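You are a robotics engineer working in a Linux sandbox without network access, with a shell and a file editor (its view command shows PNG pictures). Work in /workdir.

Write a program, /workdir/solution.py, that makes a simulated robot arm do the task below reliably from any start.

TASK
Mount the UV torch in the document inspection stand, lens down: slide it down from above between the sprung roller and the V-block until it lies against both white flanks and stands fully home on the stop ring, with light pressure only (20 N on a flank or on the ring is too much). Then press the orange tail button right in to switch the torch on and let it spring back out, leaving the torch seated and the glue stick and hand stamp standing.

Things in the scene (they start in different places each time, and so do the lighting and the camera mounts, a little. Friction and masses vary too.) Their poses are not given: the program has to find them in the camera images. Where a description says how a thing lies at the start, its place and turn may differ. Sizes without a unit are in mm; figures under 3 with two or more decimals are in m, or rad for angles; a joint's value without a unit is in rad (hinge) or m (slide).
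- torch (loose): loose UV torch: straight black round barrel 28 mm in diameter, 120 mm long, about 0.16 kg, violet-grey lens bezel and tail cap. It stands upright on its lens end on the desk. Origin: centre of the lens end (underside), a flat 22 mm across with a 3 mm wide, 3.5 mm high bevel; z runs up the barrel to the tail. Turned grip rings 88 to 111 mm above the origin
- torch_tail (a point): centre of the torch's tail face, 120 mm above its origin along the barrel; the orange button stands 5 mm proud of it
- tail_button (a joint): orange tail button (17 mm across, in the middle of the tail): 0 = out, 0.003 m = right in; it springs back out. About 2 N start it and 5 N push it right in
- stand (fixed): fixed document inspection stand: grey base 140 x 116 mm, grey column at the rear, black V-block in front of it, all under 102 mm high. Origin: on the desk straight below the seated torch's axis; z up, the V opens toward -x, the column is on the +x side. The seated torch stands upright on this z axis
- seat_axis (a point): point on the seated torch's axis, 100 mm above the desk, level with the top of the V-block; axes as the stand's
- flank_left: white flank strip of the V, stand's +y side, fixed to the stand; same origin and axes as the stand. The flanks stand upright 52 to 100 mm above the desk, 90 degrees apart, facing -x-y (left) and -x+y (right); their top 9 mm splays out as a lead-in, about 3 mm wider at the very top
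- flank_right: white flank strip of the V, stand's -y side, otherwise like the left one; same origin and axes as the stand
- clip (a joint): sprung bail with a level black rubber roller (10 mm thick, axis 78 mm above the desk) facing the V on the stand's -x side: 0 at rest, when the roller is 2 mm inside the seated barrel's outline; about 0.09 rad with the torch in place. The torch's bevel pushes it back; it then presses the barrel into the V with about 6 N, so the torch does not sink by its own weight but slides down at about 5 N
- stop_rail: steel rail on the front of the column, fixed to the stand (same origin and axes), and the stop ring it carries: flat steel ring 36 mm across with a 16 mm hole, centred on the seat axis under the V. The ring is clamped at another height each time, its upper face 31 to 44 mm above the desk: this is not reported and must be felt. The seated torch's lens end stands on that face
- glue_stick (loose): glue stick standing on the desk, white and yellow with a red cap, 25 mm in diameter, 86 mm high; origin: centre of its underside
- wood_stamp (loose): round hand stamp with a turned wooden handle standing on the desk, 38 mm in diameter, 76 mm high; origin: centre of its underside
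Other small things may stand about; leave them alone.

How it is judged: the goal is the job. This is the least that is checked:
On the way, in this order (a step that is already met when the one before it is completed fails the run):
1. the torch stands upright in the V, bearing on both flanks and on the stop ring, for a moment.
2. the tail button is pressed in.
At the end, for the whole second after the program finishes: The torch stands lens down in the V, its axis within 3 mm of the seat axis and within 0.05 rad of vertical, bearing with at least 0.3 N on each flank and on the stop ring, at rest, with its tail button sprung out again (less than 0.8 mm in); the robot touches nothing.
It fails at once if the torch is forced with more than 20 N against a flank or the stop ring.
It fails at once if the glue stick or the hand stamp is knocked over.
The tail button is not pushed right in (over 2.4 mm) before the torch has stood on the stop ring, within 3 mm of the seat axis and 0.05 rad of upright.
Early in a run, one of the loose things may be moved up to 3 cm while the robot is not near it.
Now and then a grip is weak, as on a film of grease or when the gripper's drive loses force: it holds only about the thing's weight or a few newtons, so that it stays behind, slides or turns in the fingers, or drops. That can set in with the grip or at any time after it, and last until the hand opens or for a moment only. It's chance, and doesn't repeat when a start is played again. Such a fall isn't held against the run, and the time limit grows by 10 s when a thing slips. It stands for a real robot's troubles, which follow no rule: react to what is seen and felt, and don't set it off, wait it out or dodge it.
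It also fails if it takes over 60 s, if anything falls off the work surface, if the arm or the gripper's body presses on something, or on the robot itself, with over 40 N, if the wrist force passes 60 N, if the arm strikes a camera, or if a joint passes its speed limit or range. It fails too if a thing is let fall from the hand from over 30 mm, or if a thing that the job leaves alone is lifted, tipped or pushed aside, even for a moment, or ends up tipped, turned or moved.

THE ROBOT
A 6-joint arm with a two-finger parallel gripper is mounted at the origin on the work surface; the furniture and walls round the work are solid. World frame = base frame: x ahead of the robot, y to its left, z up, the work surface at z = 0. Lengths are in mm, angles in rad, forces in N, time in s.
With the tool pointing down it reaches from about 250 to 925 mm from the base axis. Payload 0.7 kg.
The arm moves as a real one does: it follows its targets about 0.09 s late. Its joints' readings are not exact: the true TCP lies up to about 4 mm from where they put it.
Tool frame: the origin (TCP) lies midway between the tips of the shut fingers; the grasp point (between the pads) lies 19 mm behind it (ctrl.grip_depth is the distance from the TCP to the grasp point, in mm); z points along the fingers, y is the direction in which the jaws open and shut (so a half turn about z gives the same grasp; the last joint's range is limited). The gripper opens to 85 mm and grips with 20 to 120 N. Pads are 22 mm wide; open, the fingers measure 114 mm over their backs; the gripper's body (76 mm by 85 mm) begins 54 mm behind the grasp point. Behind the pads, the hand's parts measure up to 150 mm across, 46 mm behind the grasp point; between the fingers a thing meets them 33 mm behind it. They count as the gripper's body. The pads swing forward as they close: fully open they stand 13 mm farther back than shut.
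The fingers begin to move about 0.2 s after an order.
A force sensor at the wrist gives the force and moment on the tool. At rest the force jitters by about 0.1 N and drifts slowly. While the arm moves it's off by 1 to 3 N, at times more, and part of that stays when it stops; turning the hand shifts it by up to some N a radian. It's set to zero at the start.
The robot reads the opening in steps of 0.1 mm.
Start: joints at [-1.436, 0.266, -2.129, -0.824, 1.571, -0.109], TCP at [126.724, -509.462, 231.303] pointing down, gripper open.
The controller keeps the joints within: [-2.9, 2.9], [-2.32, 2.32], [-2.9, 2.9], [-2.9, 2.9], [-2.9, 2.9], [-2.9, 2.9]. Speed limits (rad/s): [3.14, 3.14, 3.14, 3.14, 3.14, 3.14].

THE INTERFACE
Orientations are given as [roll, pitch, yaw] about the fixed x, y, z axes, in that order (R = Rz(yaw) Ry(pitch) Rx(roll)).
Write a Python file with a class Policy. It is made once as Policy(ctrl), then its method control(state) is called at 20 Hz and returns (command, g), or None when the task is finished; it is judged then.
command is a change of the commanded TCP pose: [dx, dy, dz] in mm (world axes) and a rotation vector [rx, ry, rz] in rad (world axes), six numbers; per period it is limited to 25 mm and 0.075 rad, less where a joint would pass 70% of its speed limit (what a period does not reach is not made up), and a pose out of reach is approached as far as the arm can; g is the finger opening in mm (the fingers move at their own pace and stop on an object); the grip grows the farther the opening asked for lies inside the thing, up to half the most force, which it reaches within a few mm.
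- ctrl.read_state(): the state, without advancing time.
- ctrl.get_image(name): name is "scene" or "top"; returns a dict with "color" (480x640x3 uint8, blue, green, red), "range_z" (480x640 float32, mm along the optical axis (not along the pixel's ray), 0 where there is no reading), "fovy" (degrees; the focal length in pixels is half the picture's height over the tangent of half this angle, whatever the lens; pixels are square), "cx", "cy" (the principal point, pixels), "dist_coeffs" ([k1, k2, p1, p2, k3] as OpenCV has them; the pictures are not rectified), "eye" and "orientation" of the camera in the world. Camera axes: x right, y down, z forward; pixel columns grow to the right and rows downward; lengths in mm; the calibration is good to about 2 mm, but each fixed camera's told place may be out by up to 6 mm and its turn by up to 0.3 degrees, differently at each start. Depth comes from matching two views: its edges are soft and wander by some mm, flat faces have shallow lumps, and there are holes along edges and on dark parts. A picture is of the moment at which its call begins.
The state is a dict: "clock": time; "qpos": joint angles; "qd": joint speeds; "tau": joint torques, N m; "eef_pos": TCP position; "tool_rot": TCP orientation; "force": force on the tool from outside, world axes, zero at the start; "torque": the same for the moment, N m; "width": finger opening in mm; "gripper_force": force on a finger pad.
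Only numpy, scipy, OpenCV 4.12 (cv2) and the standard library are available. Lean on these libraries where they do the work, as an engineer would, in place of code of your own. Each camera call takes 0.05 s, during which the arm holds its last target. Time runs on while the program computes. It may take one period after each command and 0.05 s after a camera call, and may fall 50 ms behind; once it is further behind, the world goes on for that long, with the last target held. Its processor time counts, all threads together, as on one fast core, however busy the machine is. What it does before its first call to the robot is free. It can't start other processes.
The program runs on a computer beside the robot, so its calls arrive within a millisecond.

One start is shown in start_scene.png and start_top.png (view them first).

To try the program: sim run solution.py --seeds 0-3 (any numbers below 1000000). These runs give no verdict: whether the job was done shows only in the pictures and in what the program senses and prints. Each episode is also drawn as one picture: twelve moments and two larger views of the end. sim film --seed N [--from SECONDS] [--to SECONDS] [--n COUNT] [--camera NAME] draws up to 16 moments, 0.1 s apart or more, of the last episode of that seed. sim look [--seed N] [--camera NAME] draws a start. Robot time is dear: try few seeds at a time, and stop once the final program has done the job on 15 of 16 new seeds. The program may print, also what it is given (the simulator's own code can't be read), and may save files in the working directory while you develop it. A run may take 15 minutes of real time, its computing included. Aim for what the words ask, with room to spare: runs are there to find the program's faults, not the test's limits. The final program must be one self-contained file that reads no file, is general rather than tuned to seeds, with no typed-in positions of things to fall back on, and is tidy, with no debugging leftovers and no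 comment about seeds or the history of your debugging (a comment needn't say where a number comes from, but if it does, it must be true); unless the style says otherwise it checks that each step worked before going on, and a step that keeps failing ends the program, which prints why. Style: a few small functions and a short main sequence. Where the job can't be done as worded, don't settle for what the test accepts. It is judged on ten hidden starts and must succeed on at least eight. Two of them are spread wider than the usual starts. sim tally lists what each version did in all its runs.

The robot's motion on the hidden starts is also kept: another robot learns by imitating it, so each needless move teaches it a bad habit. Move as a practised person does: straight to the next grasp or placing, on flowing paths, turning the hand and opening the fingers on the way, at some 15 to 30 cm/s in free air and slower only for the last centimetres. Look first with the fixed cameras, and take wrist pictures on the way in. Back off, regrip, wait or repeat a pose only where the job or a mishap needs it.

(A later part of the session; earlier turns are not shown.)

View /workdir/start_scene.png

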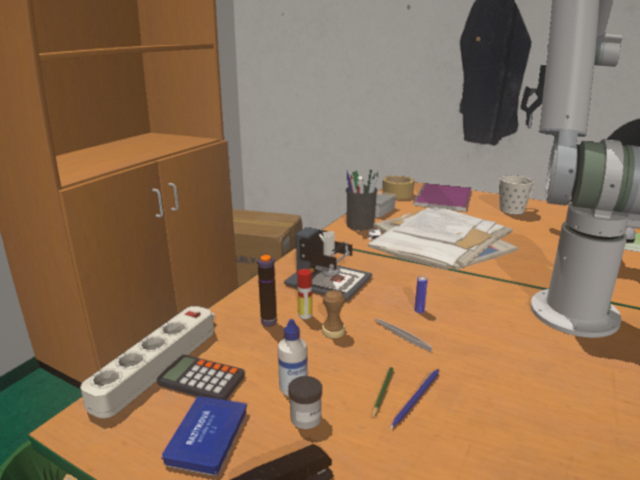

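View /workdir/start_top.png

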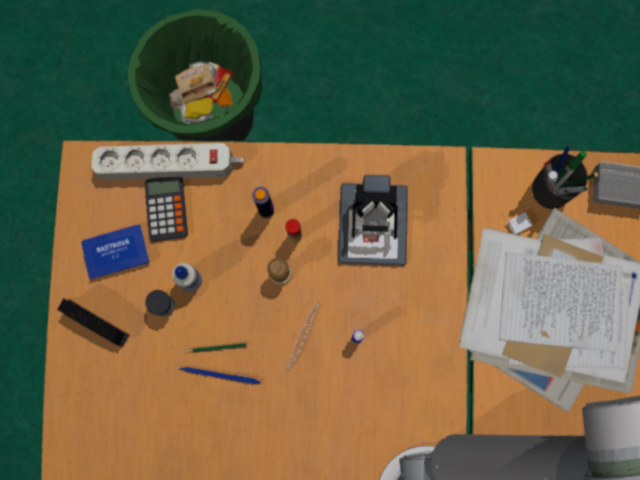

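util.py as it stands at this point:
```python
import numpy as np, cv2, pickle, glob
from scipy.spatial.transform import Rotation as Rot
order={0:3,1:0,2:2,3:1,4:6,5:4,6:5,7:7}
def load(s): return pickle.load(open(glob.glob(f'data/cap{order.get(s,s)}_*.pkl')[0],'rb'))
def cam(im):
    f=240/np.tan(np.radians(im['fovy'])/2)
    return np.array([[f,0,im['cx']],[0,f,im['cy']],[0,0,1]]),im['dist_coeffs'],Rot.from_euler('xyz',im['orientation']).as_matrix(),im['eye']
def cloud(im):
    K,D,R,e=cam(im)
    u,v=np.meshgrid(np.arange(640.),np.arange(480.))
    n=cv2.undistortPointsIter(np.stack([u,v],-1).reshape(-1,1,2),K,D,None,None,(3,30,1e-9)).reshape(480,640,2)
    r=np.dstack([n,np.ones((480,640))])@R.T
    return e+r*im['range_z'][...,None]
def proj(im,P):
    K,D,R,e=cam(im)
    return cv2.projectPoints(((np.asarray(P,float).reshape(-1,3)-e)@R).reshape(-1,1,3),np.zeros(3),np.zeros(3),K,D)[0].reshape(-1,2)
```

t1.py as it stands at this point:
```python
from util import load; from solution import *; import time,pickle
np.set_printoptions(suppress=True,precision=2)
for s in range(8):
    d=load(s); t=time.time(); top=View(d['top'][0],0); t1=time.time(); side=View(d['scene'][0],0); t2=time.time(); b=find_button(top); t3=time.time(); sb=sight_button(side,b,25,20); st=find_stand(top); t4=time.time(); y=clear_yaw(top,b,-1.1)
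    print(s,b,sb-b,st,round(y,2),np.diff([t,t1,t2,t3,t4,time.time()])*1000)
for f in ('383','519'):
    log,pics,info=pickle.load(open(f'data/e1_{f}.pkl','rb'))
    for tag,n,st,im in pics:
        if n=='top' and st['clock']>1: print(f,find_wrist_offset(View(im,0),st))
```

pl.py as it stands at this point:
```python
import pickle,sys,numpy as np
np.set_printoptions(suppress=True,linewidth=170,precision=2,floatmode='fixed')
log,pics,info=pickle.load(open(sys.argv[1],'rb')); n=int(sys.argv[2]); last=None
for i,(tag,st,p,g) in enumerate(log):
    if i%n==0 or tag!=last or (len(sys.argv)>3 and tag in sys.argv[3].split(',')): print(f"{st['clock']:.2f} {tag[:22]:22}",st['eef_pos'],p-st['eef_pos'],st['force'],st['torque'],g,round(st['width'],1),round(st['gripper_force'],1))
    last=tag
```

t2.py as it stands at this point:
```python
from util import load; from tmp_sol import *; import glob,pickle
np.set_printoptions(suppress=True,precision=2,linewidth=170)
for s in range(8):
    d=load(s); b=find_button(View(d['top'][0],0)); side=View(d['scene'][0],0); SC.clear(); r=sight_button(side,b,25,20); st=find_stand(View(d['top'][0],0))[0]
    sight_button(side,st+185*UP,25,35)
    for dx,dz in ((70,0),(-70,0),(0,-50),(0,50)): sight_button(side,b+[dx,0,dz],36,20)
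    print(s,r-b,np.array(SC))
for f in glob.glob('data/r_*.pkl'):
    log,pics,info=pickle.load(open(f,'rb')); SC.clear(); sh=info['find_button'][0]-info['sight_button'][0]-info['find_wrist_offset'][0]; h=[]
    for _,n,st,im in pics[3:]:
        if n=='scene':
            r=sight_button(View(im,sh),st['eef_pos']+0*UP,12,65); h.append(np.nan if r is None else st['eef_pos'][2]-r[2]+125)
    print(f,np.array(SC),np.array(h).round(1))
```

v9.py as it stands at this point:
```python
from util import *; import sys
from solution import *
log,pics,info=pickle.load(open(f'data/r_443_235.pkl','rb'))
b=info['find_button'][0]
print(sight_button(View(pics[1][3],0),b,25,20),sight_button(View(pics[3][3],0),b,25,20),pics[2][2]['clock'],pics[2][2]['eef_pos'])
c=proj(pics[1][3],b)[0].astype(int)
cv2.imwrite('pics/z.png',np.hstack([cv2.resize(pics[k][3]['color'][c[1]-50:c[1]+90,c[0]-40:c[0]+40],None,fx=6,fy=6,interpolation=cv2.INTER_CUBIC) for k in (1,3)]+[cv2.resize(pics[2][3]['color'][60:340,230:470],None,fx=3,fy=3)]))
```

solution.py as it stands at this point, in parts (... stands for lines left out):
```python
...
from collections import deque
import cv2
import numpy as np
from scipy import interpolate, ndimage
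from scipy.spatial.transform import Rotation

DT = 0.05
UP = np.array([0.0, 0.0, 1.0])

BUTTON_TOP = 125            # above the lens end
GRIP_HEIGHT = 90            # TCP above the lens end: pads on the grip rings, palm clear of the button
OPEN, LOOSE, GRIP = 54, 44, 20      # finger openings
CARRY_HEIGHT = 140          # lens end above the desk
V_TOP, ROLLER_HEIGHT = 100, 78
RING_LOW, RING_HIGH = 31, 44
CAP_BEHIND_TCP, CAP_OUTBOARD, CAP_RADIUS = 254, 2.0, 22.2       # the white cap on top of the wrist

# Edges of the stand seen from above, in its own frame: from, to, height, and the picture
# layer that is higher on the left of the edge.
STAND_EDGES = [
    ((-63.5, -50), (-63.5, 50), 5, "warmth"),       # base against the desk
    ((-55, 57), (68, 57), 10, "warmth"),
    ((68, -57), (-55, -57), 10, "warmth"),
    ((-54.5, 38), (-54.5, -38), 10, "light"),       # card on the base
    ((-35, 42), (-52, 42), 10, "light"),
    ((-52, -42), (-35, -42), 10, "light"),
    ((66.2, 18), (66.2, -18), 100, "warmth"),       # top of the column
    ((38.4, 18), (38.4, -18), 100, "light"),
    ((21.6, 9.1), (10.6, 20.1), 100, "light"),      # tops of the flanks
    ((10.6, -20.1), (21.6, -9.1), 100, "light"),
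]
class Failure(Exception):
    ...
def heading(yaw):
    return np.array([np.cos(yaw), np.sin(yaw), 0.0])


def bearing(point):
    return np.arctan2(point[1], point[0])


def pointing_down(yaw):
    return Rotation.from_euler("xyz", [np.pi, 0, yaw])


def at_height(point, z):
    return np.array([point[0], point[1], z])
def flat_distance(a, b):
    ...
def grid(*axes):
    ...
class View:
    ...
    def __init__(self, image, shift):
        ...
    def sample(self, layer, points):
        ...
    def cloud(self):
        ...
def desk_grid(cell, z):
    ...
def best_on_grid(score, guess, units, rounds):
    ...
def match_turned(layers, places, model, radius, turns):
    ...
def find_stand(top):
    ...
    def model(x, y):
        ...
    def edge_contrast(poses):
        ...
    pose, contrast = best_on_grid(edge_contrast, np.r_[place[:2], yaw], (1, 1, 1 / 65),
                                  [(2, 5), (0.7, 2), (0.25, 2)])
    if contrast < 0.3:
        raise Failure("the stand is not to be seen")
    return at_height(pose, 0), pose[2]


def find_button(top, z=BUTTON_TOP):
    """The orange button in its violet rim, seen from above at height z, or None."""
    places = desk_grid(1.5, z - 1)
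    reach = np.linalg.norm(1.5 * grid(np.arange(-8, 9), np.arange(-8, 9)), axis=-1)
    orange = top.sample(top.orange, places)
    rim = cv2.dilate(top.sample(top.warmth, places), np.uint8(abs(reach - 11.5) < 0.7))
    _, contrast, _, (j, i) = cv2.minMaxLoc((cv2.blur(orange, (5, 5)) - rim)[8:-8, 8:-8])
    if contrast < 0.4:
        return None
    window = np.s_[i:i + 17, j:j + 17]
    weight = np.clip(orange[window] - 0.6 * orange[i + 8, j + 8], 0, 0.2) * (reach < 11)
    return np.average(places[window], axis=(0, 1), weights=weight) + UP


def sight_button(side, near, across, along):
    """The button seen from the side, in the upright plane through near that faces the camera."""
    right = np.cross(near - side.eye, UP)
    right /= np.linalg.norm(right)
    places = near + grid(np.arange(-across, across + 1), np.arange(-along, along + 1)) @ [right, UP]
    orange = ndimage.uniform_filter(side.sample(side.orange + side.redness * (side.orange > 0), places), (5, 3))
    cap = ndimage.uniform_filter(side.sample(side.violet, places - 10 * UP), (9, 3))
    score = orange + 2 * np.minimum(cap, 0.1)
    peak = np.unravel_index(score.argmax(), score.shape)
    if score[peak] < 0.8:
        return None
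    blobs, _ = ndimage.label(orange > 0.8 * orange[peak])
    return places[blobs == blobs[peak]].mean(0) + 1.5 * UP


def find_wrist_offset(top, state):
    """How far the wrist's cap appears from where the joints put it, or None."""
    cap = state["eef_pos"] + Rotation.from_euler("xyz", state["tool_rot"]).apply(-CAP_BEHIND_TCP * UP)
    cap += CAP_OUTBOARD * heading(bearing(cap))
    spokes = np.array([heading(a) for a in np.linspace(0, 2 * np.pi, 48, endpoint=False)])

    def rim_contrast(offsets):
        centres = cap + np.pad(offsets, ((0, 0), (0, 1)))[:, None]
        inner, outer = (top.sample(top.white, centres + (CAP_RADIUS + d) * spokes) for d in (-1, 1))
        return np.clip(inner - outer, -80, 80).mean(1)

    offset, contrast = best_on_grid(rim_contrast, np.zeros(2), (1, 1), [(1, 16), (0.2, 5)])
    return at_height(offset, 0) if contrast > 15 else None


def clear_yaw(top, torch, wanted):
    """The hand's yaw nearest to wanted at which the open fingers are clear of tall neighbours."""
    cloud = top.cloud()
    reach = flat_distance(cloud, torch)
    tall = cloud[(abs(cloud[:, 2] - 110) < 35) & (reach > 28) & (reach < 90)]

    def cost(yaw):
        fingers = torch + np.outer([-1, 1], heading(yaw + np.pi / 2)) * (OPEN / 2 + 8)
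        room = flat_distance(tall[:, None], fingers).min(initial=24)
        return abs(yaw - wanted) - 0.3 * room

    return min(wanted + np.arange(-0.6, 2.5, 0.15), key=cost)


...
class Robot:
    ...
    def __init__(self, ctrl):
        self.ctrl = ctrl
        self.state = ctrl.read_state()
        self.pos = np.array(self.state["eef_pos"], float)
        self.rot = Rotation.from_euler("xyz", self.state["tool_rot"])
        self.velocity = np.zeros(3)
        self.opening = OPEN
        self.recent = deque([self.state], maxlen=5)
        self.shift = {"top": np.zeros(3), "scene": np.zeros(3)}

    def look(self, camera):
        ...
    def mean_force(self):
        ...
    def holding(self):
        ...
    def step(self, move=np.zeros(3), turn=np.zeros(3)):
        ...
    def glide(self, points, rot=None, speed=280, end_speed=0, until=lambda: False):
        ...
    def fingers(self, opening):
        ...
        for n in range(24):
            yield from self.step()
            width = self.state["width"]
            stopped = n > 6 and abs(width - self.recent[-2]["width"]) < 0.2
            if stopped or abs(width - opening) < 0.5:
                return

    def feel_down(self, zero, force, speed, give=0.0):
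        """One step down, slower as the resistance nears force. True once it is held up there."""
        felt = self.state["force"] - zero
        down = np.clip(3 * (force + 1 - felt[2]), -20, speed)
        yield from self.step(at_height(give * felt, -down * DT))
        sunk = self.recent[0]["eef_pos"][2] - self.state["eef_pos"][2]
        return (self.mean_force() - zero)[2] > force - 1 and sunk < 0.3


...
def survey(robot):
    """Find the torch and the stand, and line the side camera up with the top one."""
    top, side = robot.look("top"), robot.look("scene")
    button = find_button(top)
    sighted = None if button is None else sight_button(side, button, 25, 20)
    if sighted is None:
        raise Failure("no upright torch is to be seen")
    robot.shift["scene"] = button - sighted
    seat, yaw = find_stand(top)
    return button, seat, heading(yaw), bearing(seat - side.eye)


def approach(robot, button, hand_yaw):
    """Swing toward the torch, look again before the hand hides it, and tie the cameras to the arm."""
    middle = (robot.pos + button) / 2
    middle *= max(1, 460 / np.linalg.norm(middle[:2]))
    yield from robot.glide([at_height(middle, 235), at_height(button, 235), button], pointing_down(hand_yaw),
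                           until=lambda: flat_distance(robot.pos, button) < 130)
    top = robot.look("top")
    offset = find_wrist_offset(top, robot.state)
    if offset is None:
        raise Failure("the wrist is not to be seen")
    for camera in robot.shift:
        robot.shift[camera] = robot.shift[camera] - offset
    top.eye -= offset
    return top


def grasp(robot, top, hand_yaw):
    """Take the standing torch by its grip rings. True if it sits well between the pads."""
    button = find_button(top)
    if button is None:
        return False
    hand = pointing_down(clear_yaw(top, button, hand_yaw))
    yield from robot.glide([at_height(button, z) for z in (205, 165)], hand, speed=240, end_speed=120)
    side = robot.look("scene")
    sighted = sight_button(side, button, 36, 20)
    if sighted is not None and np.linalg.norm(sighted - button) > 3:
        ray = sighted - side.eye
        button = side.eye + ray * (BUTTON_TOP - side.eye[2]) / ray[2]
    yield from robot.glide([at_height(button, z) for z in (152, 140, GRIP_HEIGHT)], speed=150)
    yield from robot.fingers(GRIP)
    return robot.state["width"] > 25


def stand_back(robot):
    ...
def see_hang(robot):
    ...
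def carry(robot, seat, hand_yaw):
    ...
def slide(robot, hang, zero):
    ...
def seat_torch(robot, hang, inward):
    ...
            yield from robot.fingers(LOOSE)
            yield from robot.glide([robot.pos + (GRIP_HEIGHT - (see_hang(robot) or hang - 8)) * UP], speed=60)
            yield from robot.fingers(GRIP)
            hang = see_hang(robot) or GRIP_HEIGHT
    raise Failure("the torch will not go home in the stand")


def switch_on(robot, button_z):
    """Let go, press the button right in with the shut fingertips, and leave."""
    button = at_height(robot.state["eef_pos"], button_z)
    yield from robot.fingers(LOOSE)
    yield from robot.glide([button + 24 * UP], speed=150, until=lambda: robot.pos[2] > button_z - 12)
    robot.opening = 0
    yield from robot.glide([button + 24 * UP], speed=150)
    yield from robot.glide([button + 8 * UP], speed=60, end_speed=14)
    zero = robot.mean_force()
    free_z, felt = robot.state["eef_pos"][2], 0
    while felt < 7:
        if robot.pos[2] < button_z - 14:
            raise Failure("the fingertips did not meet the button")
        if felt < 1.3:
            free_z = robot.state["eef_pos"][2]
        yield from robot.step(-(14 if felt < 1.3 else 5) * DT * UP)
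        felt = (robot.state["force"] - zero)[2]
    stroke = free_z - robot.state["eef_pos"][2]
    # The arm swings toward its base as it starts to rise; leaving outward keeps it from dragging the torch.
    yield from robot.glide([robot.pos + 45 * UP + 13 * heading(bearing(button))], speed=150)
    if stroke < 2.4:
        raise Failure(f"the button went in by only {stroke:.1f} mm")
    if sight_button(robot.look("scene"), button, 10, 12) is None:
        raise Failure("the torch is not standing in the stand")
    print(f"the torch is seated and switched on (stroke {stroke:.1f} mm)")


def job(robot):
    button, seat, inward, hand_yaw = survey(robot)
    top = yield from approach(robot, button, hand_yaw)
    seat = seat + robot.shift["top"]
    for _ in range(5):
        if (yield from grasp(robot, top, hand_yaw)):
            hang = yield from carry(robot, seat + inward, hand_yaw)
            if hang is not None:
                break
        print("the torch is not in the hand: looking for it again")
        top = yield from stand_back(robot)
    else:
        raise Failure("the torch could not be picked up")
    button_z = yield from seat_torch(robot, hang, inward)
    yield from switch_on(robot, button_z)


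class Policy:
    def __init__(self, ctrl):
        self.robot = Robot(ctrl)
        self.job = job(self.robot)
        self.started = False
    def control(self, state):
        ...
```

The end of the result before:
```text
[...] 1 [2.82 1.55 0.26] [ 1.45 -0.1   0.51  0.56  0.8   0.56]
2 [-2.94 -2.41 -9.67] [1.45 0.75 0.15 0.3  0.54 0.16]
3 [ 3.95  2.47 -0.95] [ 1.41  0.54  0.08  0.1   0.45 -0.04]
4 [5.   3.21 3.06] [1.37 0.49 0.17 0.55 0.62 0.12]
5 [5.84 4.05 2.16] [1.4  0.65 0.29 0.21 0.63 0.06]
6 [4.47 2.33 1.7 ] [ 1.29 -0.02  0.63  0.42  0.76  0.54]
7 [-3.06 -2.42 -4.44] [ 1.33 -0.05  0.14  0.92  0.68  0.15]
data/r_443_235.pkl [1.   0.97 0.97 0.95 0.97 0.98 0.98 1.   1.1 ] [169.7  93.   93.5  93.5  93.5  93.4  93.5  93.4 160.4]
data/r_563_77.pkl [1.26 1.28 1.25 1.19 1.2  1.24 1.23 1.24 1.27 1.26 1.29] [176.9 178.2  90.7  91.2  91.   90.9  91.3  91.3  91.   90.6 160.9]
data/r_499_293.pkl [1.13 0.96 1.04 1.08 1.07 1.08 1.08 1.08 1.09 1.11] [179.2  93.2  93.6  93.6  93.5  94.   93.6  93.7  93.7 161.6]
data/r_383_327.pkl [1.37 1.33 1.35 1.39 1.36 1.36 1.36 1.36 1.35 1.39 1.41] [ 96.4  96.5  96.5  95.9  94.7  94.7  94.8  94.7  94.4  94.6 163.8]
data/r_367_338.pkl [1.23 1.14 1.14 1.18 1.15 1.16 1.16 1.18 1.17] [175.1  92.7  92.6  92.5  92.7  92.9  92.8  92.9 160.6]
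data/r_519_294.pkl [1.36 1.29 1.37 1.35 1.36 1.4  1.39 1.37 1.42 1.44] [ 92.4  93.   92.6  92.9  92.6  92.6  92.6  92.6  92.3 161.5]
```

```bash
cd /workdir; python3 - <<'E'
s=open('tmp_sol.py').read()
s=s.replace("SC.append(score[peak])","SC.append((orange[peak],cap[peak],*places[peak]))")
open('tmp_sol.py','w').write(s)
E
cat > t3.py <<'E'
from util import load,proj; from tmp_sol import *; import glob,pickle
np.set_printoptions(suppress=True,precision=2,linewidth=170)
neg=[];pos=[];ims=[]
for s in range(8):
    d=load(s); b=find_button(View(d['top'][0],0)); side=View(d['scene'][0],0); SC.clear(); r=sight_button(side,b,25,20); pos.append(SC[-1][:2])
    for dx in range(-160,161,40):
      for dz in (-60,-30,0,30):
        if abs(dx)<60 and abs(dz)<40: continue
        sight_button(side,r+[dx,0,dz],22,16)
        if SC[-1][0]+2*min(.1,SC[-1][1])>.75:
            neg.append(SC[-1][:2]); c=proj(d['scene'][0],SC[-1][2:])[0].round().astype(int); ims.append(d['scene'][0]['color'][c[1]-12:c[1]+13,c[0]-12:c[0]+13])
for f in glob.glob('data/r_*.pkl'):
    log,pics,info=pickle.load(open(f,'rb')); sh=info['find_button'][0]-info['sight_button'][0]-info['find_wrist_offset'][0]
    for _,n,st,im in pics[3::3]:
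        if n=='scene': sight_button(View(im,sh),st['eef_pos']+0*UP,12,65); pos.append(SC[-1][:2])
print(np.array(pos).T); print(np.array(neg).T); cv2.imwrite('pics/z.png',cv2.resize(np.hstack(ims[:16]),None,fx=5,fy=5,interpolation=0))
E
python3 t3.py
```

View /workdir/pics/z.png

```text
[[1.07 1.25 1.25 1.21 1.17 1.2  1.09 1.13 0.88 0.81 0.83 1.06 1.05 1.04 1.07 0.99 0.9  0.92 0.96 1.17 1.19 1.16 1.19 1.07 0.98 0.96 1.16 1.15 1.19 1.24]
 [0.09 0.11 0.13 0.12 0.1  0.12 0.1  0.11 0.06 0.07 0.07 0.11 0.12 0.12 0.12 0.07 0.09 0.08 0.08 0.1  0.1  0.1  0.1  0.08 0.1  0.1  0.13 0.13 0.13 0.13]]
[[ 0.59  0.6   0.56  0.56  1.  ]
 [ 0.11  0.11  0.26  0.27 -0.04]]
```

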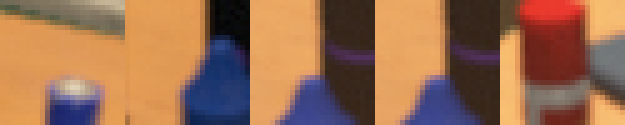

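```bash
cd /workdir; python3 - <<'E'
s=open('solution.py').read()
s=s.replace("score = orange + 2 * np.minimum(cap, 0.1)","score = orange * (cap > 0.02)").replace("if score[peak] < 0.8:","if score[peak] < 0.7:")
s=s.replace('''        self.opening = OPEN
        self.recent''','''        self.opening = OPEN
        self.hang = GRIP_HEIGHT         # how far the held torch's lens end is below the TCP
        self.recent''')
s=s.replace('''        down = np.clip(3 * (force + 1 - felt[2]), -20, speed)
        yield from self.step(at_height(give * felt, -down * DT))''','''        ease = np.clip(1.6 - np.linalg.norm(felt[:2]) / 5, 0.3, 1)
        down = np.clip(3 * (force + 1 - felt[2]), -20, ease * speed)
        yield from self.step(at_height(GIVE * felt, -down * DT))''')
s=s.replace('''speed, give=0.0):
        """One step down, slower as the resistance nears force. True once it is held up there."""''','''speed):
        """One step down, giving way sideways. True once it is held up by about force."""''')
s=s.replace("V_TOP, ROLLER","GIVE = 0.05                 # sideways step per newton felt\nV_TOP, ROLLER",1)
a=s.index('def grasp('); b=s.index('def switch_on')
s=s[:a]+'''def grasp(robot, button, hand):
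    """Take the upright torch by its grip rings. True if it sits well between the pads."""
    robot.opening = OPEN
    yield from robot.glide([button + 80 * UP, button + 40 * UP], hand, speed=240, end_speed=120)
    side = robot.look("scene")
    sighted = sight_button(side, button, 36, 20)
    if sighted is not None and np.linalg.norm(sighted - button) > 3:        # it has just been moved
        ray = sighted - side.eye
        button = side.eye + ray * (button[2] - side.eye[2]) / ray[2]
    yield from robot.glide([button + d * UP for d in (27, 15, GRIP_HEIGHT - BUTTON_TOP)], speed=150)
    yield from robot.fingers(GRIP)
    robot.hang = robot.state["eef_pos"][2] - button[2] + BUTTON_TOP
    return robot.state["width"] > 25


def find_again(robot, seat, hand_yaw):
    """After a lost grip: move the hand aside and find the torch. Returns its button and the hand's turn."""
    if robot.holding():
        yield from robot.fingers(OPEN)
    robot.opening = OPEN
    for _ in range(3):
        above = at_height(robot.pos, 240)
        aside = Rotation.from_rotvec(-150 / np.linalg.norm(above[:2]) * UP).apply(above)
        yield from robot.glide([above, aside], pointing_down(hand_yaw))
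        in_stand = sight_button(robot.look("scene"), seat + 185 * UP, 25, 35)
        if in_stand is not None:
            return in_stand, robot.rot
        top = robot.look("top")
        button = find_button(top)
        if button is not None:
            return button, pointing_down(clear_yaw(top, button, hand_yaw))
    raise Failure("the torch has fallen and is not to be found")


def see_hang(robot):
    """How far the lens end is below the TCP, from the button between the fingers, or None."""
    side = robot.look("scene")
    tcp = robot.state["eef_pos"]
    button = sight_button(side, tcp + 32 * UP, 10, 28)
    return None if button is None else tcp[2] - button[2] + BUTTON_TOP


def carry(robot, entry, hand_yaw):
    """Carry the torch to just above the V. False if it is lost on the way."""
    start, z = robot.pos, CARRY_HEIGHT + GRIP_HEIGHT
    way = [start + 70 * UP, *np.linspace(at_height(start, z), at_height(entry, z), 4), at_height(entry, z - 30)]
    yield from robot.glide(way, pointing_down(hand_yaw), speed=250,
                           until=lambda: not robot.holding() or flat_distance(robot.pos, entry) < 12)
    if robot.holding():
        robot.hang = max(robot.hang, see_hang(robot) or 0)
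        yield from robot.glide([at_height(entry, V_TOP + robot.hang + d) for d in (20, 5)], end_speed=20,
                               until=lambda: not robot.holding())
        for _ in range(3):          # a steady descent, during which the force sensor settles
            yield from robot.step(-20 * DT * UP)
    return robot.holding()


def slide(robot, zero):
    """Slide the torch down until it is held up. False if the grip slips."""
    drag, hangs, next_look = [], [], V_TOP - 6
    while robot.holding():
        lens = robot.pos[2] - robot.hang
        if lens < max(next_look, RING_LOW - 9):
            next_look, seen = lens - 9, see_hang(robot)
            if seen is not None:
                hangs.append(seen)
                robot.hang = max(robot.hang, seen)
                if seen < max(hangs) - 3:
                    return False
            if lens < RING_LOW - 9:
                raise Failure("the torch did not meet the stop ring")
        if RING_HIGH + 4 < lens < ROLLER_HEIGHT - 14:
            drag.append((robot.state["force"] - zero)[2])
        if lens > RING_HIGH + 2:
            force, speed = 12, 22 if lens > ROLLER_HEIGHT - 6 else 35
        else:
            force, speed = max(7, np.median(drag or [5]) + 4), 7
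        if (yield from robot.feel_down(zero, force, speed)):
            return True
    return False


def seat_torch(robot, inward):
    """Bring the torch home on the stop ring. False if it is lost from the fingers."""
    zero = robot.mean_force()
    for _ in range(5):
        firm = yield from slide(robot, zero)
        lens = robot.state["eef_pos"][2] - robot.hang
        if not robot.holding():
            return False
        if firm and lens < RING_HIGH + 4:
            return True
        if firm:
            print("the torch is caught on the way in: shifting it")
            aside = -5 if lens > V_TOP - 8 else 3
            yield from robot.glide([robot.pos + 6 * UP, robot.pos + 6 * UP + aside * inward], speed=40)
        else:
            print("the torch slides in the fingers: gripping it anew")
            yield from robot.fingers(LOOSE)
            yield from robot.glide([robot.pos + (GRIP_HEIGHT - (see_hang(robot) or GRIP_HEIGHT)) * UP], speed=60)
            yield from robot.fingers(GRIP)
            robot.hang = see_hang(robot) or GRIP_HEIGHT
    raise Failure("the torch will not go home in the stand")


'''+s[b:]
s=s.replace('''def switch_on(robot, button_z):''','def switch_on(robot):').replace('''    button = at_height(robot.state["eef_pos"], button_z)
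''','''    button = robot.state["eef_pos"] + (BUTTON_TOP - robot.hang) * UP
''').replace("button_z","button[2]")
a=s.index('def job('); b=s.index('class Policy')
s=s[:a]+'''def job(robot):
    button, seat, inward, hand_yaw = survey(robot)
    button, hand = yield from approach(robot, button, hand_yaw)
    seat = seat + robot.shift["top"]
    entry = seat - 1.5 * inward         # err toward the roller, which yields
    for _ in range(4):
        held = yield from grasp(robot, button, hand)
        if held and flat_distance(button, seat) > 30:
            held = yield from carry(robot, entry, hand_yaw)
        if held and (yield from seat_torch(robot, inward)):
            return (yield from switch_on(robot))
        print("the torch is not in the hand: looking for it again")
        button, hand = yield from find_again(robot, seat, hand_yaw)
    raise Failure("the torch keeps getting lost")


'''+s[b:]
s=s.replace('''    top.eye -= offset
    return top
''','''    top.eye -= offset
    seen = find_button(top)
    button = button - offset if seen is None else seen
    return button, pointing_down(clear_yaw(top, button, hand_yaw))
''')
open('solution.py','w').write(s)
E
cat > inj_tail.py <<'E'

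_Q=Policy
class Policy(_Q):
    """test harness: fakes a weak grip or a drop by overriding the finger order"""
    on=False; used=False
    def control(s,st):
        r=_Q.control(s,st)
        if r is None: return r
        tag=LOG[-1][0]; z=st['eef_pos'][2]
        if not s.used and eval(TRIG): s.on=s.used=True; s.t0=st['clock']; print('inject at',st['clock'],st['eef_pos'])
        if s.on and r[1]>30: s.on=False
        if s.on: return r[0],eval(GVAL)
        return r
E
mk(){ (cat solution.py dbg_tail.py; echo "TRIG='''$2'''; GVAL='''$3'''"; cat inj_tail.py) > $1; }
mk i1.py "'slide' in tag" "27.65"
mk i2.py "'carry' in tag and z>220" "32 if st['clock']-s.t0<.3 else 20"
sim run i1.py --seeds 4; sim run i2.py --seeds 5,8
```

```text
seed 4: ran (15.1 s, 0.1 s of it while the program computed)
  peaks (forces smoothed over 0.04 s; joint_speed as a share of its limit): {'wrist_N': 10.4, 'joint_speed': 0.24}
  printed:
    inject at 6.85 [474.07749782  13.56943782 197.64381734]
    the torch is seated and switched on (stroke 3.1 mm)
    data/r_487_236.pkl btn [487.8 236.8 125. ] [513.8 225.6 125. ] off [array([-8.2,  2.6,  0. ])] yaw [-1.15]
    seat err 2.1 -1.7 z 129.8 | slide Flat 4.8 Fz 10.4 drag 2.5 | press Fz 10.4 lat 2.5 | grip min 9
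    hang [93.3, 92.7, 92.7, 93.0, 93.2, 93.2, 92.8, 93.0]
seed 4 drawn, picture: /workdir/pics/film_18_4.png
1 run
seed 5: stopped at 11.25 s: the program stopped with an error, or used up its computing time (11.25 s, 0.1 s of it while the program computed)
  peaks (forces smoothed over 0.04 s; joint_speed as a share of its limit): {'wrist_N': 4.95, 'joint_speed': 0.24}
  printed:
    Traceback (most recent call last):
      File "/workdir/i2.py", line 537, in control
        r=_Q.control(s,st)
      File "/workdir/i2.py", line 516, in control
        r=_P.control(s,st); g=s.job; names=[]
      File "/workdir/i2.py", line 490, in control
        command = self.job.send(state if self.started else None)
      File "/workdir/i2.py", line 478, in job
        button, hand = yield from find_again(robot, seat, hand_yaw)
                       ^^^^^^^^^^^^^^^^^^^^^^^^^^^^^^^^^^^^^^^^^^^^
      File "/workdir/i2.py", line 362, in find_again
        button = find_button(top)
      File "/workdir/i2.py", line 504, in g
        r=f(*a,**k); INFO.setdefault(name,[]).append(r); return r
      File "/workdir/i2.py", line 181, in find_button
        return np.average(places[window], axis=(0, 1), weights=weight) + UP
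               ~~~~~~~~~~^^^^^^^^^^^^^^^^^^^^^^^^^^^^^^^^^^^^^^^^^^^^^
    ZeroDivisionError: Weights sum to zero, can't be normalized
    the torch is not in the hand: looking for it again
    inject at 9.3 [474.44538262 247.94834136 226.05135276]
    the torch is not in the hand: looking for it again
seed 8: stopped at 7.43 s: the program stopped with an error, or used up its computing time (7.43 s, 0.13 s of it while the program computed)
  peaks (forces smoothed over 0.04 s; joint_speed as a share of its limit): {'wrist_N': 6.38, 'joint_speed': 0.32}
  printed:
    Traceback (most recent call last):
      File "/workdir/i2.py", line 537, in control
        r=_Q.control(s,st)
      File "/workdir/i2.py", line 516, in control
        r=_P.control(s,st); g=s.job; names=[]
      File "/workdir/i2.py", line 490, in control
        command = self.job.send(state if self.started else None)
      File "/workdir/i2.py", line 478, in job
        button, hand = yield from find_again(robot, seat, hand_yaw)
                       ^^^^^^^^^^^^^^^^^^^^^^^^^^^^^^^^^^^^^^^^^^^^
      File "/workdir/i2.py", line 362, in find_again
        button = find_button(top)
      File "/workdir/i2.py", line 504, in g
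        r=f(*a,**k); INFO.setdefault(name,[]).append(r); return r
      File "/workdir/i2.py", line 181, in find_button
        return np.average(places[window], axis=(0, 1), weights=weight) + UP
               ~~~~~~~~~~^^^^^^^^^^^^^^^^^^^^^^^^^^^^^^^^^^^^^^^^^^^^^
    ZeroDivisionError: Weights sum to zero, can't be normalized
    inject at 5.4333 [405.90735515 192.23505459 220.23898706]
    the torch is not in the hand: looking for it again
seed 5 drawn, picture: /workdir/pics/film_20_5.png
seed 8 drawn, picture: /workdir/pics/film_20_8.png
2 run
```

View /workdir/pics/film_20_5.png

View /workdir/pics/film_20_8.png

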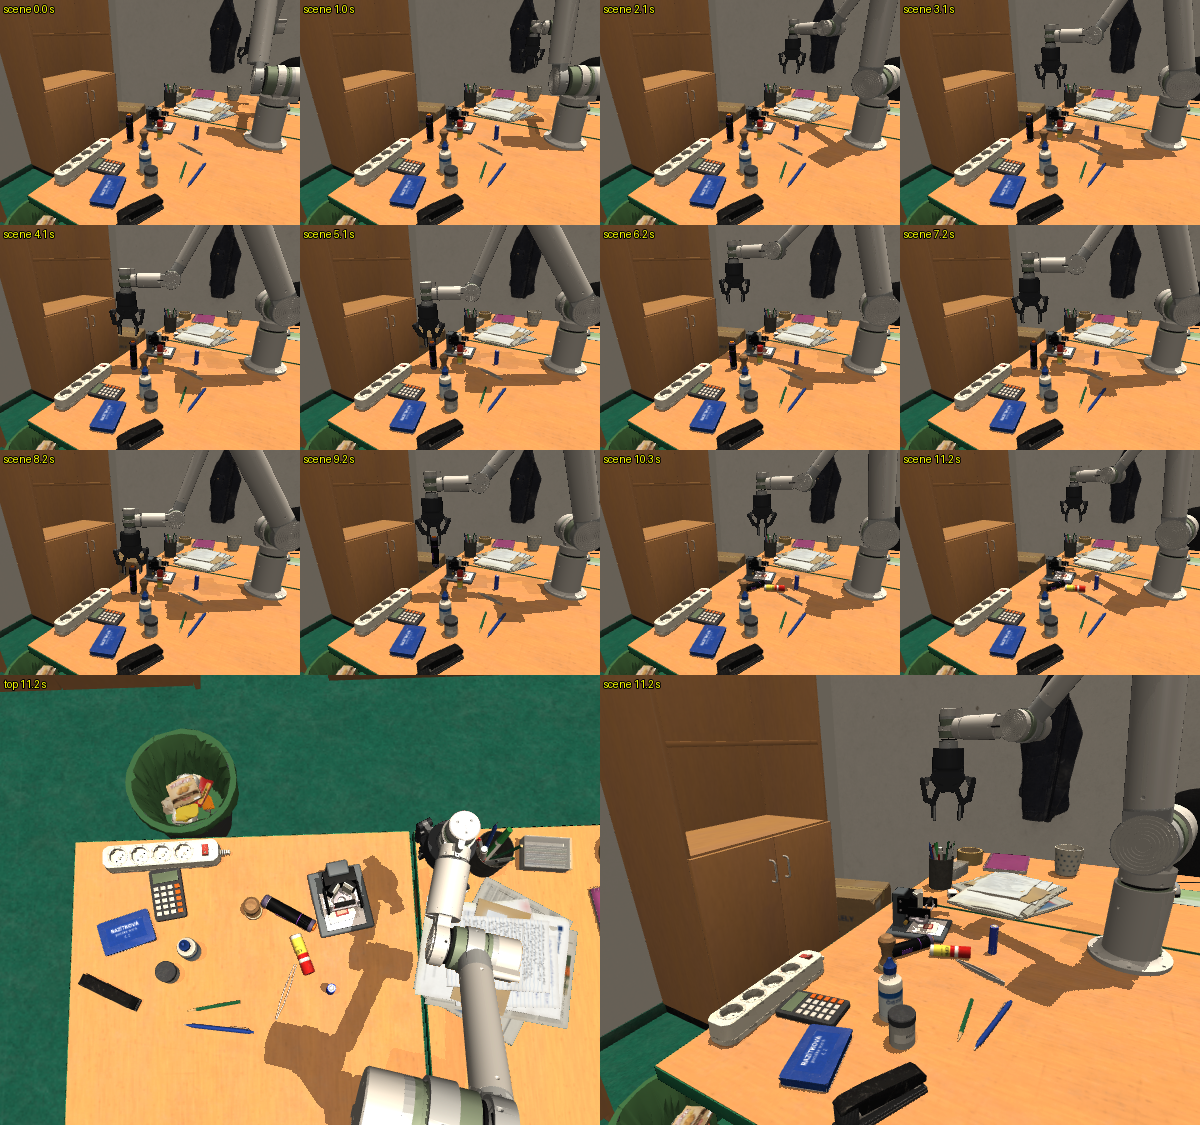

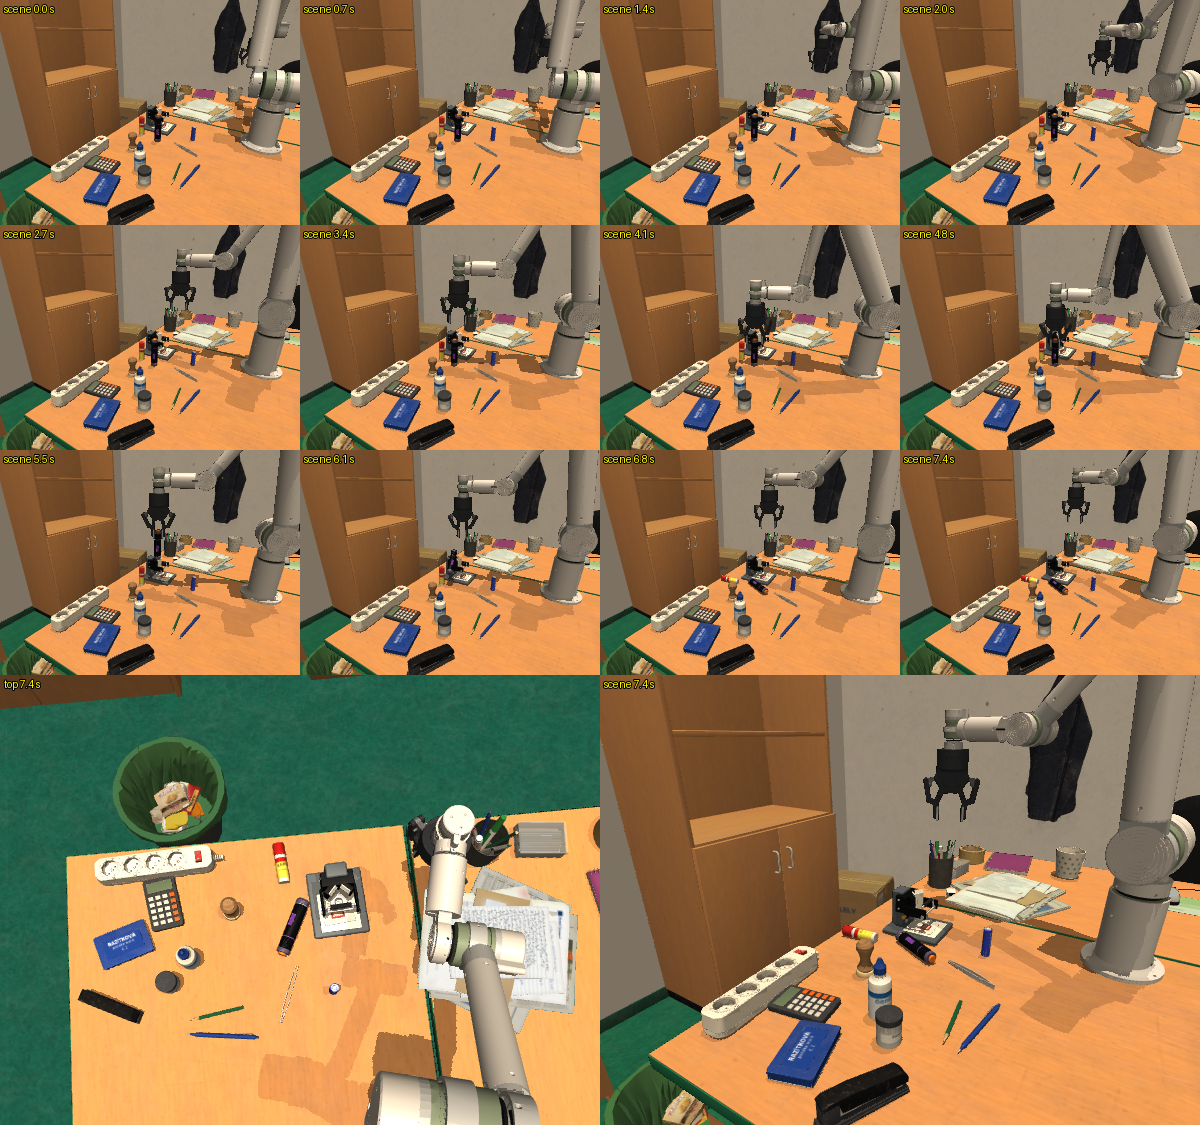

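```bash
cd /workdir; python3 - <<'E'
s=open('solution.py').read()
s=s.replace("(cv2.blur(orange, (5, 5)) - rim)","(cv2.blur(orange, (5, 5)) - np.maximum(rim, 0))")
s=s.replace('''    if contrast < 0.4:
        return None
''','''    cloud = top.cloud()
    near = cloud[flat_distance(cloud, places[i + 8, j + 8]) < 16]
    if contrast < 0.35 or np.count_nonzero(abs(near[:, 2] - BUTTON_TOP) < 25) < 3:
        return None
''').replace("def find_button(top, z=BUTTON_TOP):","def find_button(top):").replace('''"""The orange button in its violet rim, seen from above at height z, or None."""''','''"""The standing torch's orange button in its violet rim, seen from above, or None."""''').replace("desk_grid(1.5, z - 1)","desk_grid(1.5, BUTTON_TOP - 1)")
s=s.replace("0.6 * orange[i + 8, j + 8]","0.6 * orange[i + 6:i + 11, j + 6:j + 11].mean()")
s=s.replace("CARRY_HEIGHT = 140 ","FIRM = 45                   # a sound grip presses the pads with about 60\nCARRY_HEIGHT = 140 ")
s=s.replace('''def pointing_down(''','''def rising(point, height):
    """A point above, and a little outward, since the arm swings toward its base as it starts to rise."""
    return point + height * UP + 0.3 * min(height, 15) * heading(bearing(point))


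def pointing_down(''')
s=s.replace('''    # The arm swings toward its base as it starts to rise; leaving outward keeps it from dragging the torch.
    yield from robot.glide([robot.pos + 45 * UP + 13 * heading(bearing(button))], speed=150)''','''    yield from robot.glide([rising(robot.pos, d) for d in (8, 15, 25, 45)], speed=150)''')
a=s.index('def grasp('); b=s.index('def see_hang')
s=s[:a]+'''def grasp(robot, button, hand):
    """Take the upright torch by its grip rings. True if it sits well between the pads."""
    if flat_distance(robot.pos, button) > 20:
        yield from robot.glide([button + 80 * UP, button + 40 * UP], hand, speed=240, end_speed=120)
    side = robot.look("scene")
    sighted = sight_button(side, button, 36, 20)
    if sighted is not None and np.linalg.norm(sighted - button) > 3:        # it has just been moved
        ray = sighted - side.eye
        button = side.eye + ray * (button[2] - side.eye[2]) / ray[2]
    way = [button + d * UP for d in (27, 15) if button[2] + d < robot.pos[2]]
    yield from robot.glide([*way, button + (GRIP_HEIGHT - BUTTON_TOP) * UP], speed=150)
    yield from robot.fingers(GRIP)
    robot.hang = robot.state["eef_pos"][2] - button[2] + BUTTON_TOP
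    return robot.state["width"] > 25


def lift(robot):
    """Lift the torch off the desk. False, with the torch put back, if the grip is felt to fail."""
    def weak():
        return robot.state["gripper_force"] < FIRM

    start, zero = robot.pos, robot.recent[0]["force"]
    yield from robot.glide([rising(start, d) for d in (8, 15, 25, 40)], speed=110, end_speed=110, until=weak)
    if not weak():
        return True
    while robot.holding() and robot.pos[2] > start[2] and (robot.state["force"] - zero)[2] < 4:
        yield from robot.step((start - robot.pos) * min(1, 35 * DT / np.linalg.norm(start - robot.pos)) - 0.01 * UP)
    return False


def find_again(robot, seat, hand_yaw):
    """After a failed grip: find the torch anew. Returns its button and the hand's turn."""
    yield from robot.fingers(OPEN)
    below = at_height(robot.state["eef_pos"], BUTTON_TOP)
    if robot.pos[2] < 140 and sight_button(robot.look("scene"), below, 8, 5) is not None:
        return below, robot.rot
    for _ in range(3):
        above = at_height(robot.pos, 240)
        aside = Rotation.from_rotvec(-150 / np.linalg.norm(above[:2]) * UP).apply(above)
        yield from robot.glide([above, aside], pointing_down(hand_yaw))
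        in_stand = sight_button(robot.look("scene"), seat + 185 * UP, 25, 35)
        if in_stand is not None:
            return in_stand, robot.rot
        top = robot.look("top")
        button = find_button(top)
        if button is not None:
            return button, pointing_down(clear_yaw(top, button, hand_yaw))
    raise Failure("the torch has fallen over or is out of sight")


'''+s[b:]
s=s.replace("way = [start + 70 * UP, *np","way = [start + 45 * UP, *np")
s=s.replace("held = yield from carry(robot, entry, hand_yaw)","held = (yield from lift(robot)) and (yield from carry(robot, entry, hand_yaw))")
s=s.replace('print("the torch is not in the hand: looking for it again")','print("the grip has failed: taking the torch anew")')
open('solution.py','w').write(s)
E
cat > mk.sh <<'E'
(cat solution.py dbg_tail.py; echo "TRIG='''$2'''; GVAL='''$3'''"; cat inj_tail.py) > $1
E
python3 t1.py | head -8 | cut -c1-60
sh mk.sh i1.py "'slide' in tag" "27.81";  sh mk.sh i2.py "'lift' in tag and z>93" "27.86"; sim run i1.py --seeds 4; sim run i2.py --seeds 5
```

```text
0 [443.75 235.21 125.  ] [-7.3  -4.45 -1.44] (array([495.75,
1 [383.49 327.64 125.  ] [2.82 1.55 0.26] (array([477.55, 16
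2 [519.57 294.01 125.  ] [-2.94 -2.41 -9.67] (array([447.75,
3 [563.97  77.96 125.  ] [ 3.95  2.47 -0.95] (array([434.95,
4 [487.85 236.84 125.  ] [4.94 3.17 3.07] (array([467.55,  1
5 [503.02 261.18 125.  ] [5.84 4.05 2.16] (array([440.95,  8
6 [367.36 338.84 125.  ] [4.47 2.33 1.7 ] (array([485.75,  7
7 [499.78 293.43 125.  ] [-3.09 -2.44 -4.48] (array([467.3, 
seed 4: ran (15.3 s, 0.1 s of it while the program computed)
  peaks (forces smoothed over 0.04 s; joint_speed as a share of its limit): {'wrist_N': 10.01, 'joint_speed': 0.23}
  printed:
    inject at 7.1 [474.22902388  13.56485186 198.11150629]
    the torch is seated and switched on (stroke 3.5 mm)
    data/r_487_236.pkl btn [487.8 236.8 125. ] [513.6 225.6 125. ] off [array([-8. ,  2.6,  0. ])] yaw [-1.15]
    seat err 2.2 -0.7 z 129.6 | slide Flat 4.6 Fz 8.4 drag 2.5 | press Fz 9.3 lat 2.6 | grip min 4
    hang [93.4, 92.7, 92.7, 93.0, 93.3, 93.1, 93.3, 92.9]
seed 4 drawn, picture: /workdir/pics/film_21_4.png
1 run
seed 5: ran (16.42 s, 0.12 s of it while the program computed)
  peaks (forces smoothed over 0.04 s; joint_speed as a share of its limit): {'wrist_N': 10.83, 'joint_speed': 0.24}
  printed:
    inject at 5.2667 [477.85033435 272.17035913  95.76613476]
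    the torch is seated and switched on (stroke 3.7 mm)
    data/r_503_261.pkl btn [503.  261.2 125. ] [506.7 260.4 125. ] off [array([-3.6,  0.8,  0. ])] yaw [-1.14]
    seat err 1.1 -0.8 z 122.1 | slide Flat 2.8 Fz 7.5 drag 2.4 | press Fz 10.0 lat 2.9 | grip min 3
    hang [93.0, 92.6, 92.9, 93.0, 92.5, 92.6, 92.5, 92.5]
seed 5 drawn, picture: /workdir/pics/film_22_5.png
1 run
```

```bash
cd /workdir; python3 pl.py data/r_503_261.pkl 1 | awk '$1>3.6 && $1<5.9' | cut -c1-135; sh mk.sh i1.py "'slide' in tag" "27.88";  sh mk.sh i2.py "'lift' in tag" "27.91"; sim run i1.py --seeds 4; sim run i2.py --seeds 8
```

```text
3.62 grasp/glide            [499.69 238.34 192.78] [  6.47  20.24 -18.37] [-0.79  0.64  0.30] [ 0.03 -0.01  0.01] 54 54.0 0.0
3.67 grasp/glide            [501.47 247.08 187.98] [  5.18  13.26 -20.74] [-0.17  1.06 -0.39] [ 0.06  0.00 -0.01] 54 54.0 0.0
3.72 grasp/glide            [503.19 253.87 182.18] [  3.48   6.56 -17.18] [0.61 1.31 0.15] [ 0.08  0.00 -0.00] 54 54.0 0.0
3.77 grasp/glide            [504.12 257.96 175.39] [ -0.73   4.04 -12.04] [ 0.23  0.04 -0.47] [ 0.04  0.00 -0.01] 54 54.0 0.0
3.87 grasp/glide            [505.14 260.05 166.86] [-6.36  4.13 -6.15] [ 0.16 -0.61 -1.50] [-0.03  0.00  0.01] 54 54.0 0.0
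3.92 grasp/glide            [505.69 261.08 166.54] [-12.58   5.79  -9.92] [ 0.80 -0.71 -0.12] [-0.03 -0.05  0.01] 54 54.0 0.0
3.97 grasp/glide            [504.02 262.89 165.87] [-15.79   6.32 -14.42] [ 1.07 -0.34  1.14] [-0.00 -0.06  0.00] 54 54.0 0.0
4.02 grasp/glide            [499.54 265.09 163.13] [-14.94   5.84 -17.99] [ 0.95 -0.01  0.54] [ 0.00 -0.02  0.01] 54 54.0 0.0
4.07 grasp/glide            [494.11 267.48 158.74] [-11.78   4.52 -20.65] [-0.06  0.04  0.86] [-0.01  0.05  0.03] 54 54.0 0.0
4.12 grasp/glide            [489.46 269.72 153.34] [ -8.39   2.88 -22.62] [-0.88  0.50  0.42] [ 0.02  0.04 -0.00] 54 54.0 0.0
4.17 grasp/glide            [486.08 271.45 147.02] [ -5.67   1.47 -23.76] [-0.79 -0.01  0.59] [0.02 0.04 0.00] 54 54.0 0.0
4.22 grasp/glide            [483.89 272.56 139.96] [ -3.81   0.51 -24.19] [ 0.13 -0.03  0.70] [ 0.02  0.03 -0.00] 54 54.0 0.0
4.27 grasp/glide            [482.60 273.18 132.48] [ -2.67  -0.03 -23.89] [-0.34  0.42  0.12] [ 0.00  0.02 -0.00] 54 54.0 0.0
4.32 grasp/glide            [481.92 273.46 124.85] [ -2.03  -0.29 -22.35] [-0.60 -0.31  0.36] [ 0.01  0.00 -0.00] 54 54.0 0.0
4.37 grasp/glide            [481.55 273.55 117.30] [ -1.68  -0.37 -19.81] [ 0.87 -0.20  0.18] [ 0.02  0.02 -0.01] 54 54.0 0.0
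4.42 grasp/glide            [481.29 273.50 110.22] [ -1.42  -0.32 -16.60] [ 0.43  0.29 -0.11] [ 0.01 -0.00 -0.01] 54 54.0 0.0
4.47 grasp/glide            [481.09 273.41 104.07] [ -1.22  -0.23 -13.14] [-0.48  0.78 -0.30] [0.02 0.02 0.00] 54 54.0 0.0
4.52 grasp/glide            [480.94 273.34  99.04] [-1.07 -0.16 -9.04] [-0.43 -0.01 -0.22] [ 0.01 -0.00 -0.00] 54 54.0 0.0
4.57 grasp/fingers          [480.72 273.25  95.09] [-0.86 -0.07 -5.09] [-0.04  0.08 -0.41] [0.00 0.01 0.00] 20 54.0 0.0
4.62 grasp/fingers          [480.42 273.12  92.44] [-0.56  0.06 -2.44] [ 0.11  0.16 -0.60] [-0.00  0.00  0.01] 20 54.0 0.0
4.67 grasp/fingers          [480.25 273.04  91.27] [-0.38  0.14 -1.27] [ 0.02  0.16 -0.49] [-0.01  0.01 -0.01] 20 54.0 0.0
4.72 grasp/fingers          [480.30 273.07  91.13] [-0.43  0.11 -1.13] [-0.03 -0.15 -0.02] [-0.00 -0.00 -0.00] 20 54.0 0.0
4.77 grasp/fingers          [480.41 273.08  91.22] [-0.54  0.10 -1.22] [-0.37 -0.28 -0.02] [0.00 0.01 0.00] 20 54.0 0.0
4.82 grasp/fingers          [480.44 273.07  91.24] [-0.57  0.11 -1.24] [-0.05 -0.02 -0.30] [-0.00 -0.01 -0.01] 20 48.1 0.0
4.87 grasp/fingers          [480.44 273.07  91.24] [-0.57  0.11 -1.24] [-0.15 -0.22 -0.13] [-0.00  0.00  0.01] 20 40.7 0.0
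4.92 grasp/fingers          [480.44 273.07  91.24] [-0.57  0.11 -1.24] [ 0.05 -0.20  0.08] [ 0.00  0.00 -0.00] 20 33.3 0.0
4.97 grasp/fingers          [480.68 273.17  91.49] [-0.81  0.01 -1.49] [0.06 0.43 5.83] [-0.10  0.23 -0.01] 20 26.5 61.1
5.02 lift/glide             [480.73 273.20  91.50] [-0.42  0.23  0.17] [0.09 0.18 2.79] [-0.02  0.08 -0.02] 20 26.5 59.5
5.07 lift/glide             [480.71 273.18  91.50] [0.46 0.74 3.53] [ 0.07 -0.10  3.17] [ 0.01 -0.02  0.02] 20 26.5 59.5
5.12 lift/glide             [480.68 273.17  91.48] [1.70 1.44 8.61] [0.76 0.44 5.50] [ 0.09 -0.18  0.00] 20 26.5 59.8
5.17 lift/glide             [479.81 272.79  91.48] [ 3.48  2.34 14.00] [1.50 0.42 2.75] [ 0.12 -0.24  0.01] 20 26.5 59.8
5.22 lift/glide             [477.87 271.95  92.10] [ 5.78  3.38 18.87] [-0.44 -1.01 -2.63] [-0.06  0.06 -0.01] 20 26.5 59.1
5.27 lift/glide             [477.85 272.17  95.77] [ 5.90  3.22 20.70] [-0.40 -0.13 -2.37] [-0.01  0.03  0.00] 20 26.5 59.1
5.32 lift/glide             [478.98 272.85 101.37] [ 4.79  2.55 20.60] [ 0.26  0.14 -1.58] [ 0.01 -0.03 -0.01] 20 26.5 59.1
5.37 lift/glide             [479.75 273.30 107.26] [ 4.03  2.11 20.20] [-0.00  0.10 -1.76] [ 0.01 -0.03 -0.00] 20 26.5 59.1
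5.42 lift/glide             [480.03 273.47 112.98] [ 3.74  1.94 17.02] [ 0.48 -0.02 -1.58] [ 0.01 -0.01  0.01] 20 26.5 59.1
5.47 carry/glide            [480.16 273.55 118.53] [ 3.62  1.86 15.75] [-0.15  0.18 -1.83] [-0.02  0.01  0.00] 20 26.5 59.1
5.52 carry/glide            [480.63 273.77 123.54] [ 3.15  1.63 16.77] [-0.29 -0.02 -1.40] [ 0.00 -0.00  0.00] 20 27.8 5.9
5.57 carry/glide            [481.07 273.97 128.04] [ 2.71  1.44 20.05] [ 0.36 -0.52 -1.97] [-0.00  0.00 -0.01] 20 27.8 5.0
5.62 carry/glide            [481.27 274.05 133.08] [ 2.51  1.35 24.55] [ 0.26 -0.24 -2.56] [ 0.00  0.00 -0.00] 20 27.8 5.0
5.67 carry/glide            [481.27 274.05 139.37] [ 2.50  1.35 29.54] [-0.18 -0.53 -2.59] [-0.00 -0.00 -0.00] 20 27.8 5.0
5.72 carry/glide            [481.21 274.02 147.27] [ 2.57  1.36 34.13] [-0.08  0.60 -1.92] [-0.00 -0.00 -0.00] 20 27.8 5.0
5.77 carry/glide            [481.20 274.02 156.99] [ 2.48  0.92 36.90] [-0.20  0.16 -1.78] [-0.01  0.00  0.01] 20 27.8 5.0
5.82 carry/glide            [481.32 274.07 168.41] [ 1.96 -1.00 37.83] [-0.20 -0.56 -0.38] [-0.00 -0.01 -0.01] 20 27.8 5.0
5.87 carry/glide            [481.46 274.14 180.92] [ 0.72 -6.14 36.59] [-0.22 -0.78 -0.80] [ 0.02 -0.02  0.01] 20 27.8 5.0
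seed 4: ran (16.31 s, 0.11 s of it while the program computed)
  peaks (forces smoothed over 0.04 s; joint_speed as a share of its limit): {'wrist_N': 10.18, 'joint_speed': 0.23}
  printed:
    inject at 7.1083 [474.23095596  13.5672565  198.15560471]
    the torch is seated and switched on (stroke 4.1 mm)
    data/r_487_236.pkl btn [487.8 236.8 125. ] [513.6 225.6 125. ] off [array([-8. ,  2.6,  0. ])] yaw [-1.15]
    seat err 2.3 -1.2 z 126.4 | slide Flat 4.9 Fz 8.3 drag 7.6 | press Fz 9.8 lat 2.2 | grip min 2
    hang [93.5, 92.6, 92.7, 93.0, 93.0, 93.1, 92.7, 93.0]
seed 4 drawn, picture: /workdir/pics/film_23_4.png
1 run
seed 8: ran (16.14 s, 0.09 s of it while the program computed)
  peaks (forces smoothed over 0.04 s; joint_speed as a share of its limit): {'wrist_N': 14.36, 'joint_speed': 0.31}
  printed:
    inject at 4.5917 [405.7254207  208.32780906  91.71557637]
    the grip has failed: taking the torch anew
    the torch is seated and switched on (stroke 3.3 mm)
    data/r_387_201.pkl btn [387.5 202.  125. ] [405.1 207.9 125. ] off [array([-2. , -2.8,  0. ])] yaw [-1.12]
    seat err 1.2 -0.7 z 133.2 | slide Flat 6.5 Fz 13.0 drag 2.3 | press Fz 11.0 lat 3.3 | grip min 59
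    hang [91.8, 92.0, 92.1, 92.0, 92.3, 92.1, 92.1]
seed 8 drawn, picture: /workdir/pics/film_24_8.png
1 run
```

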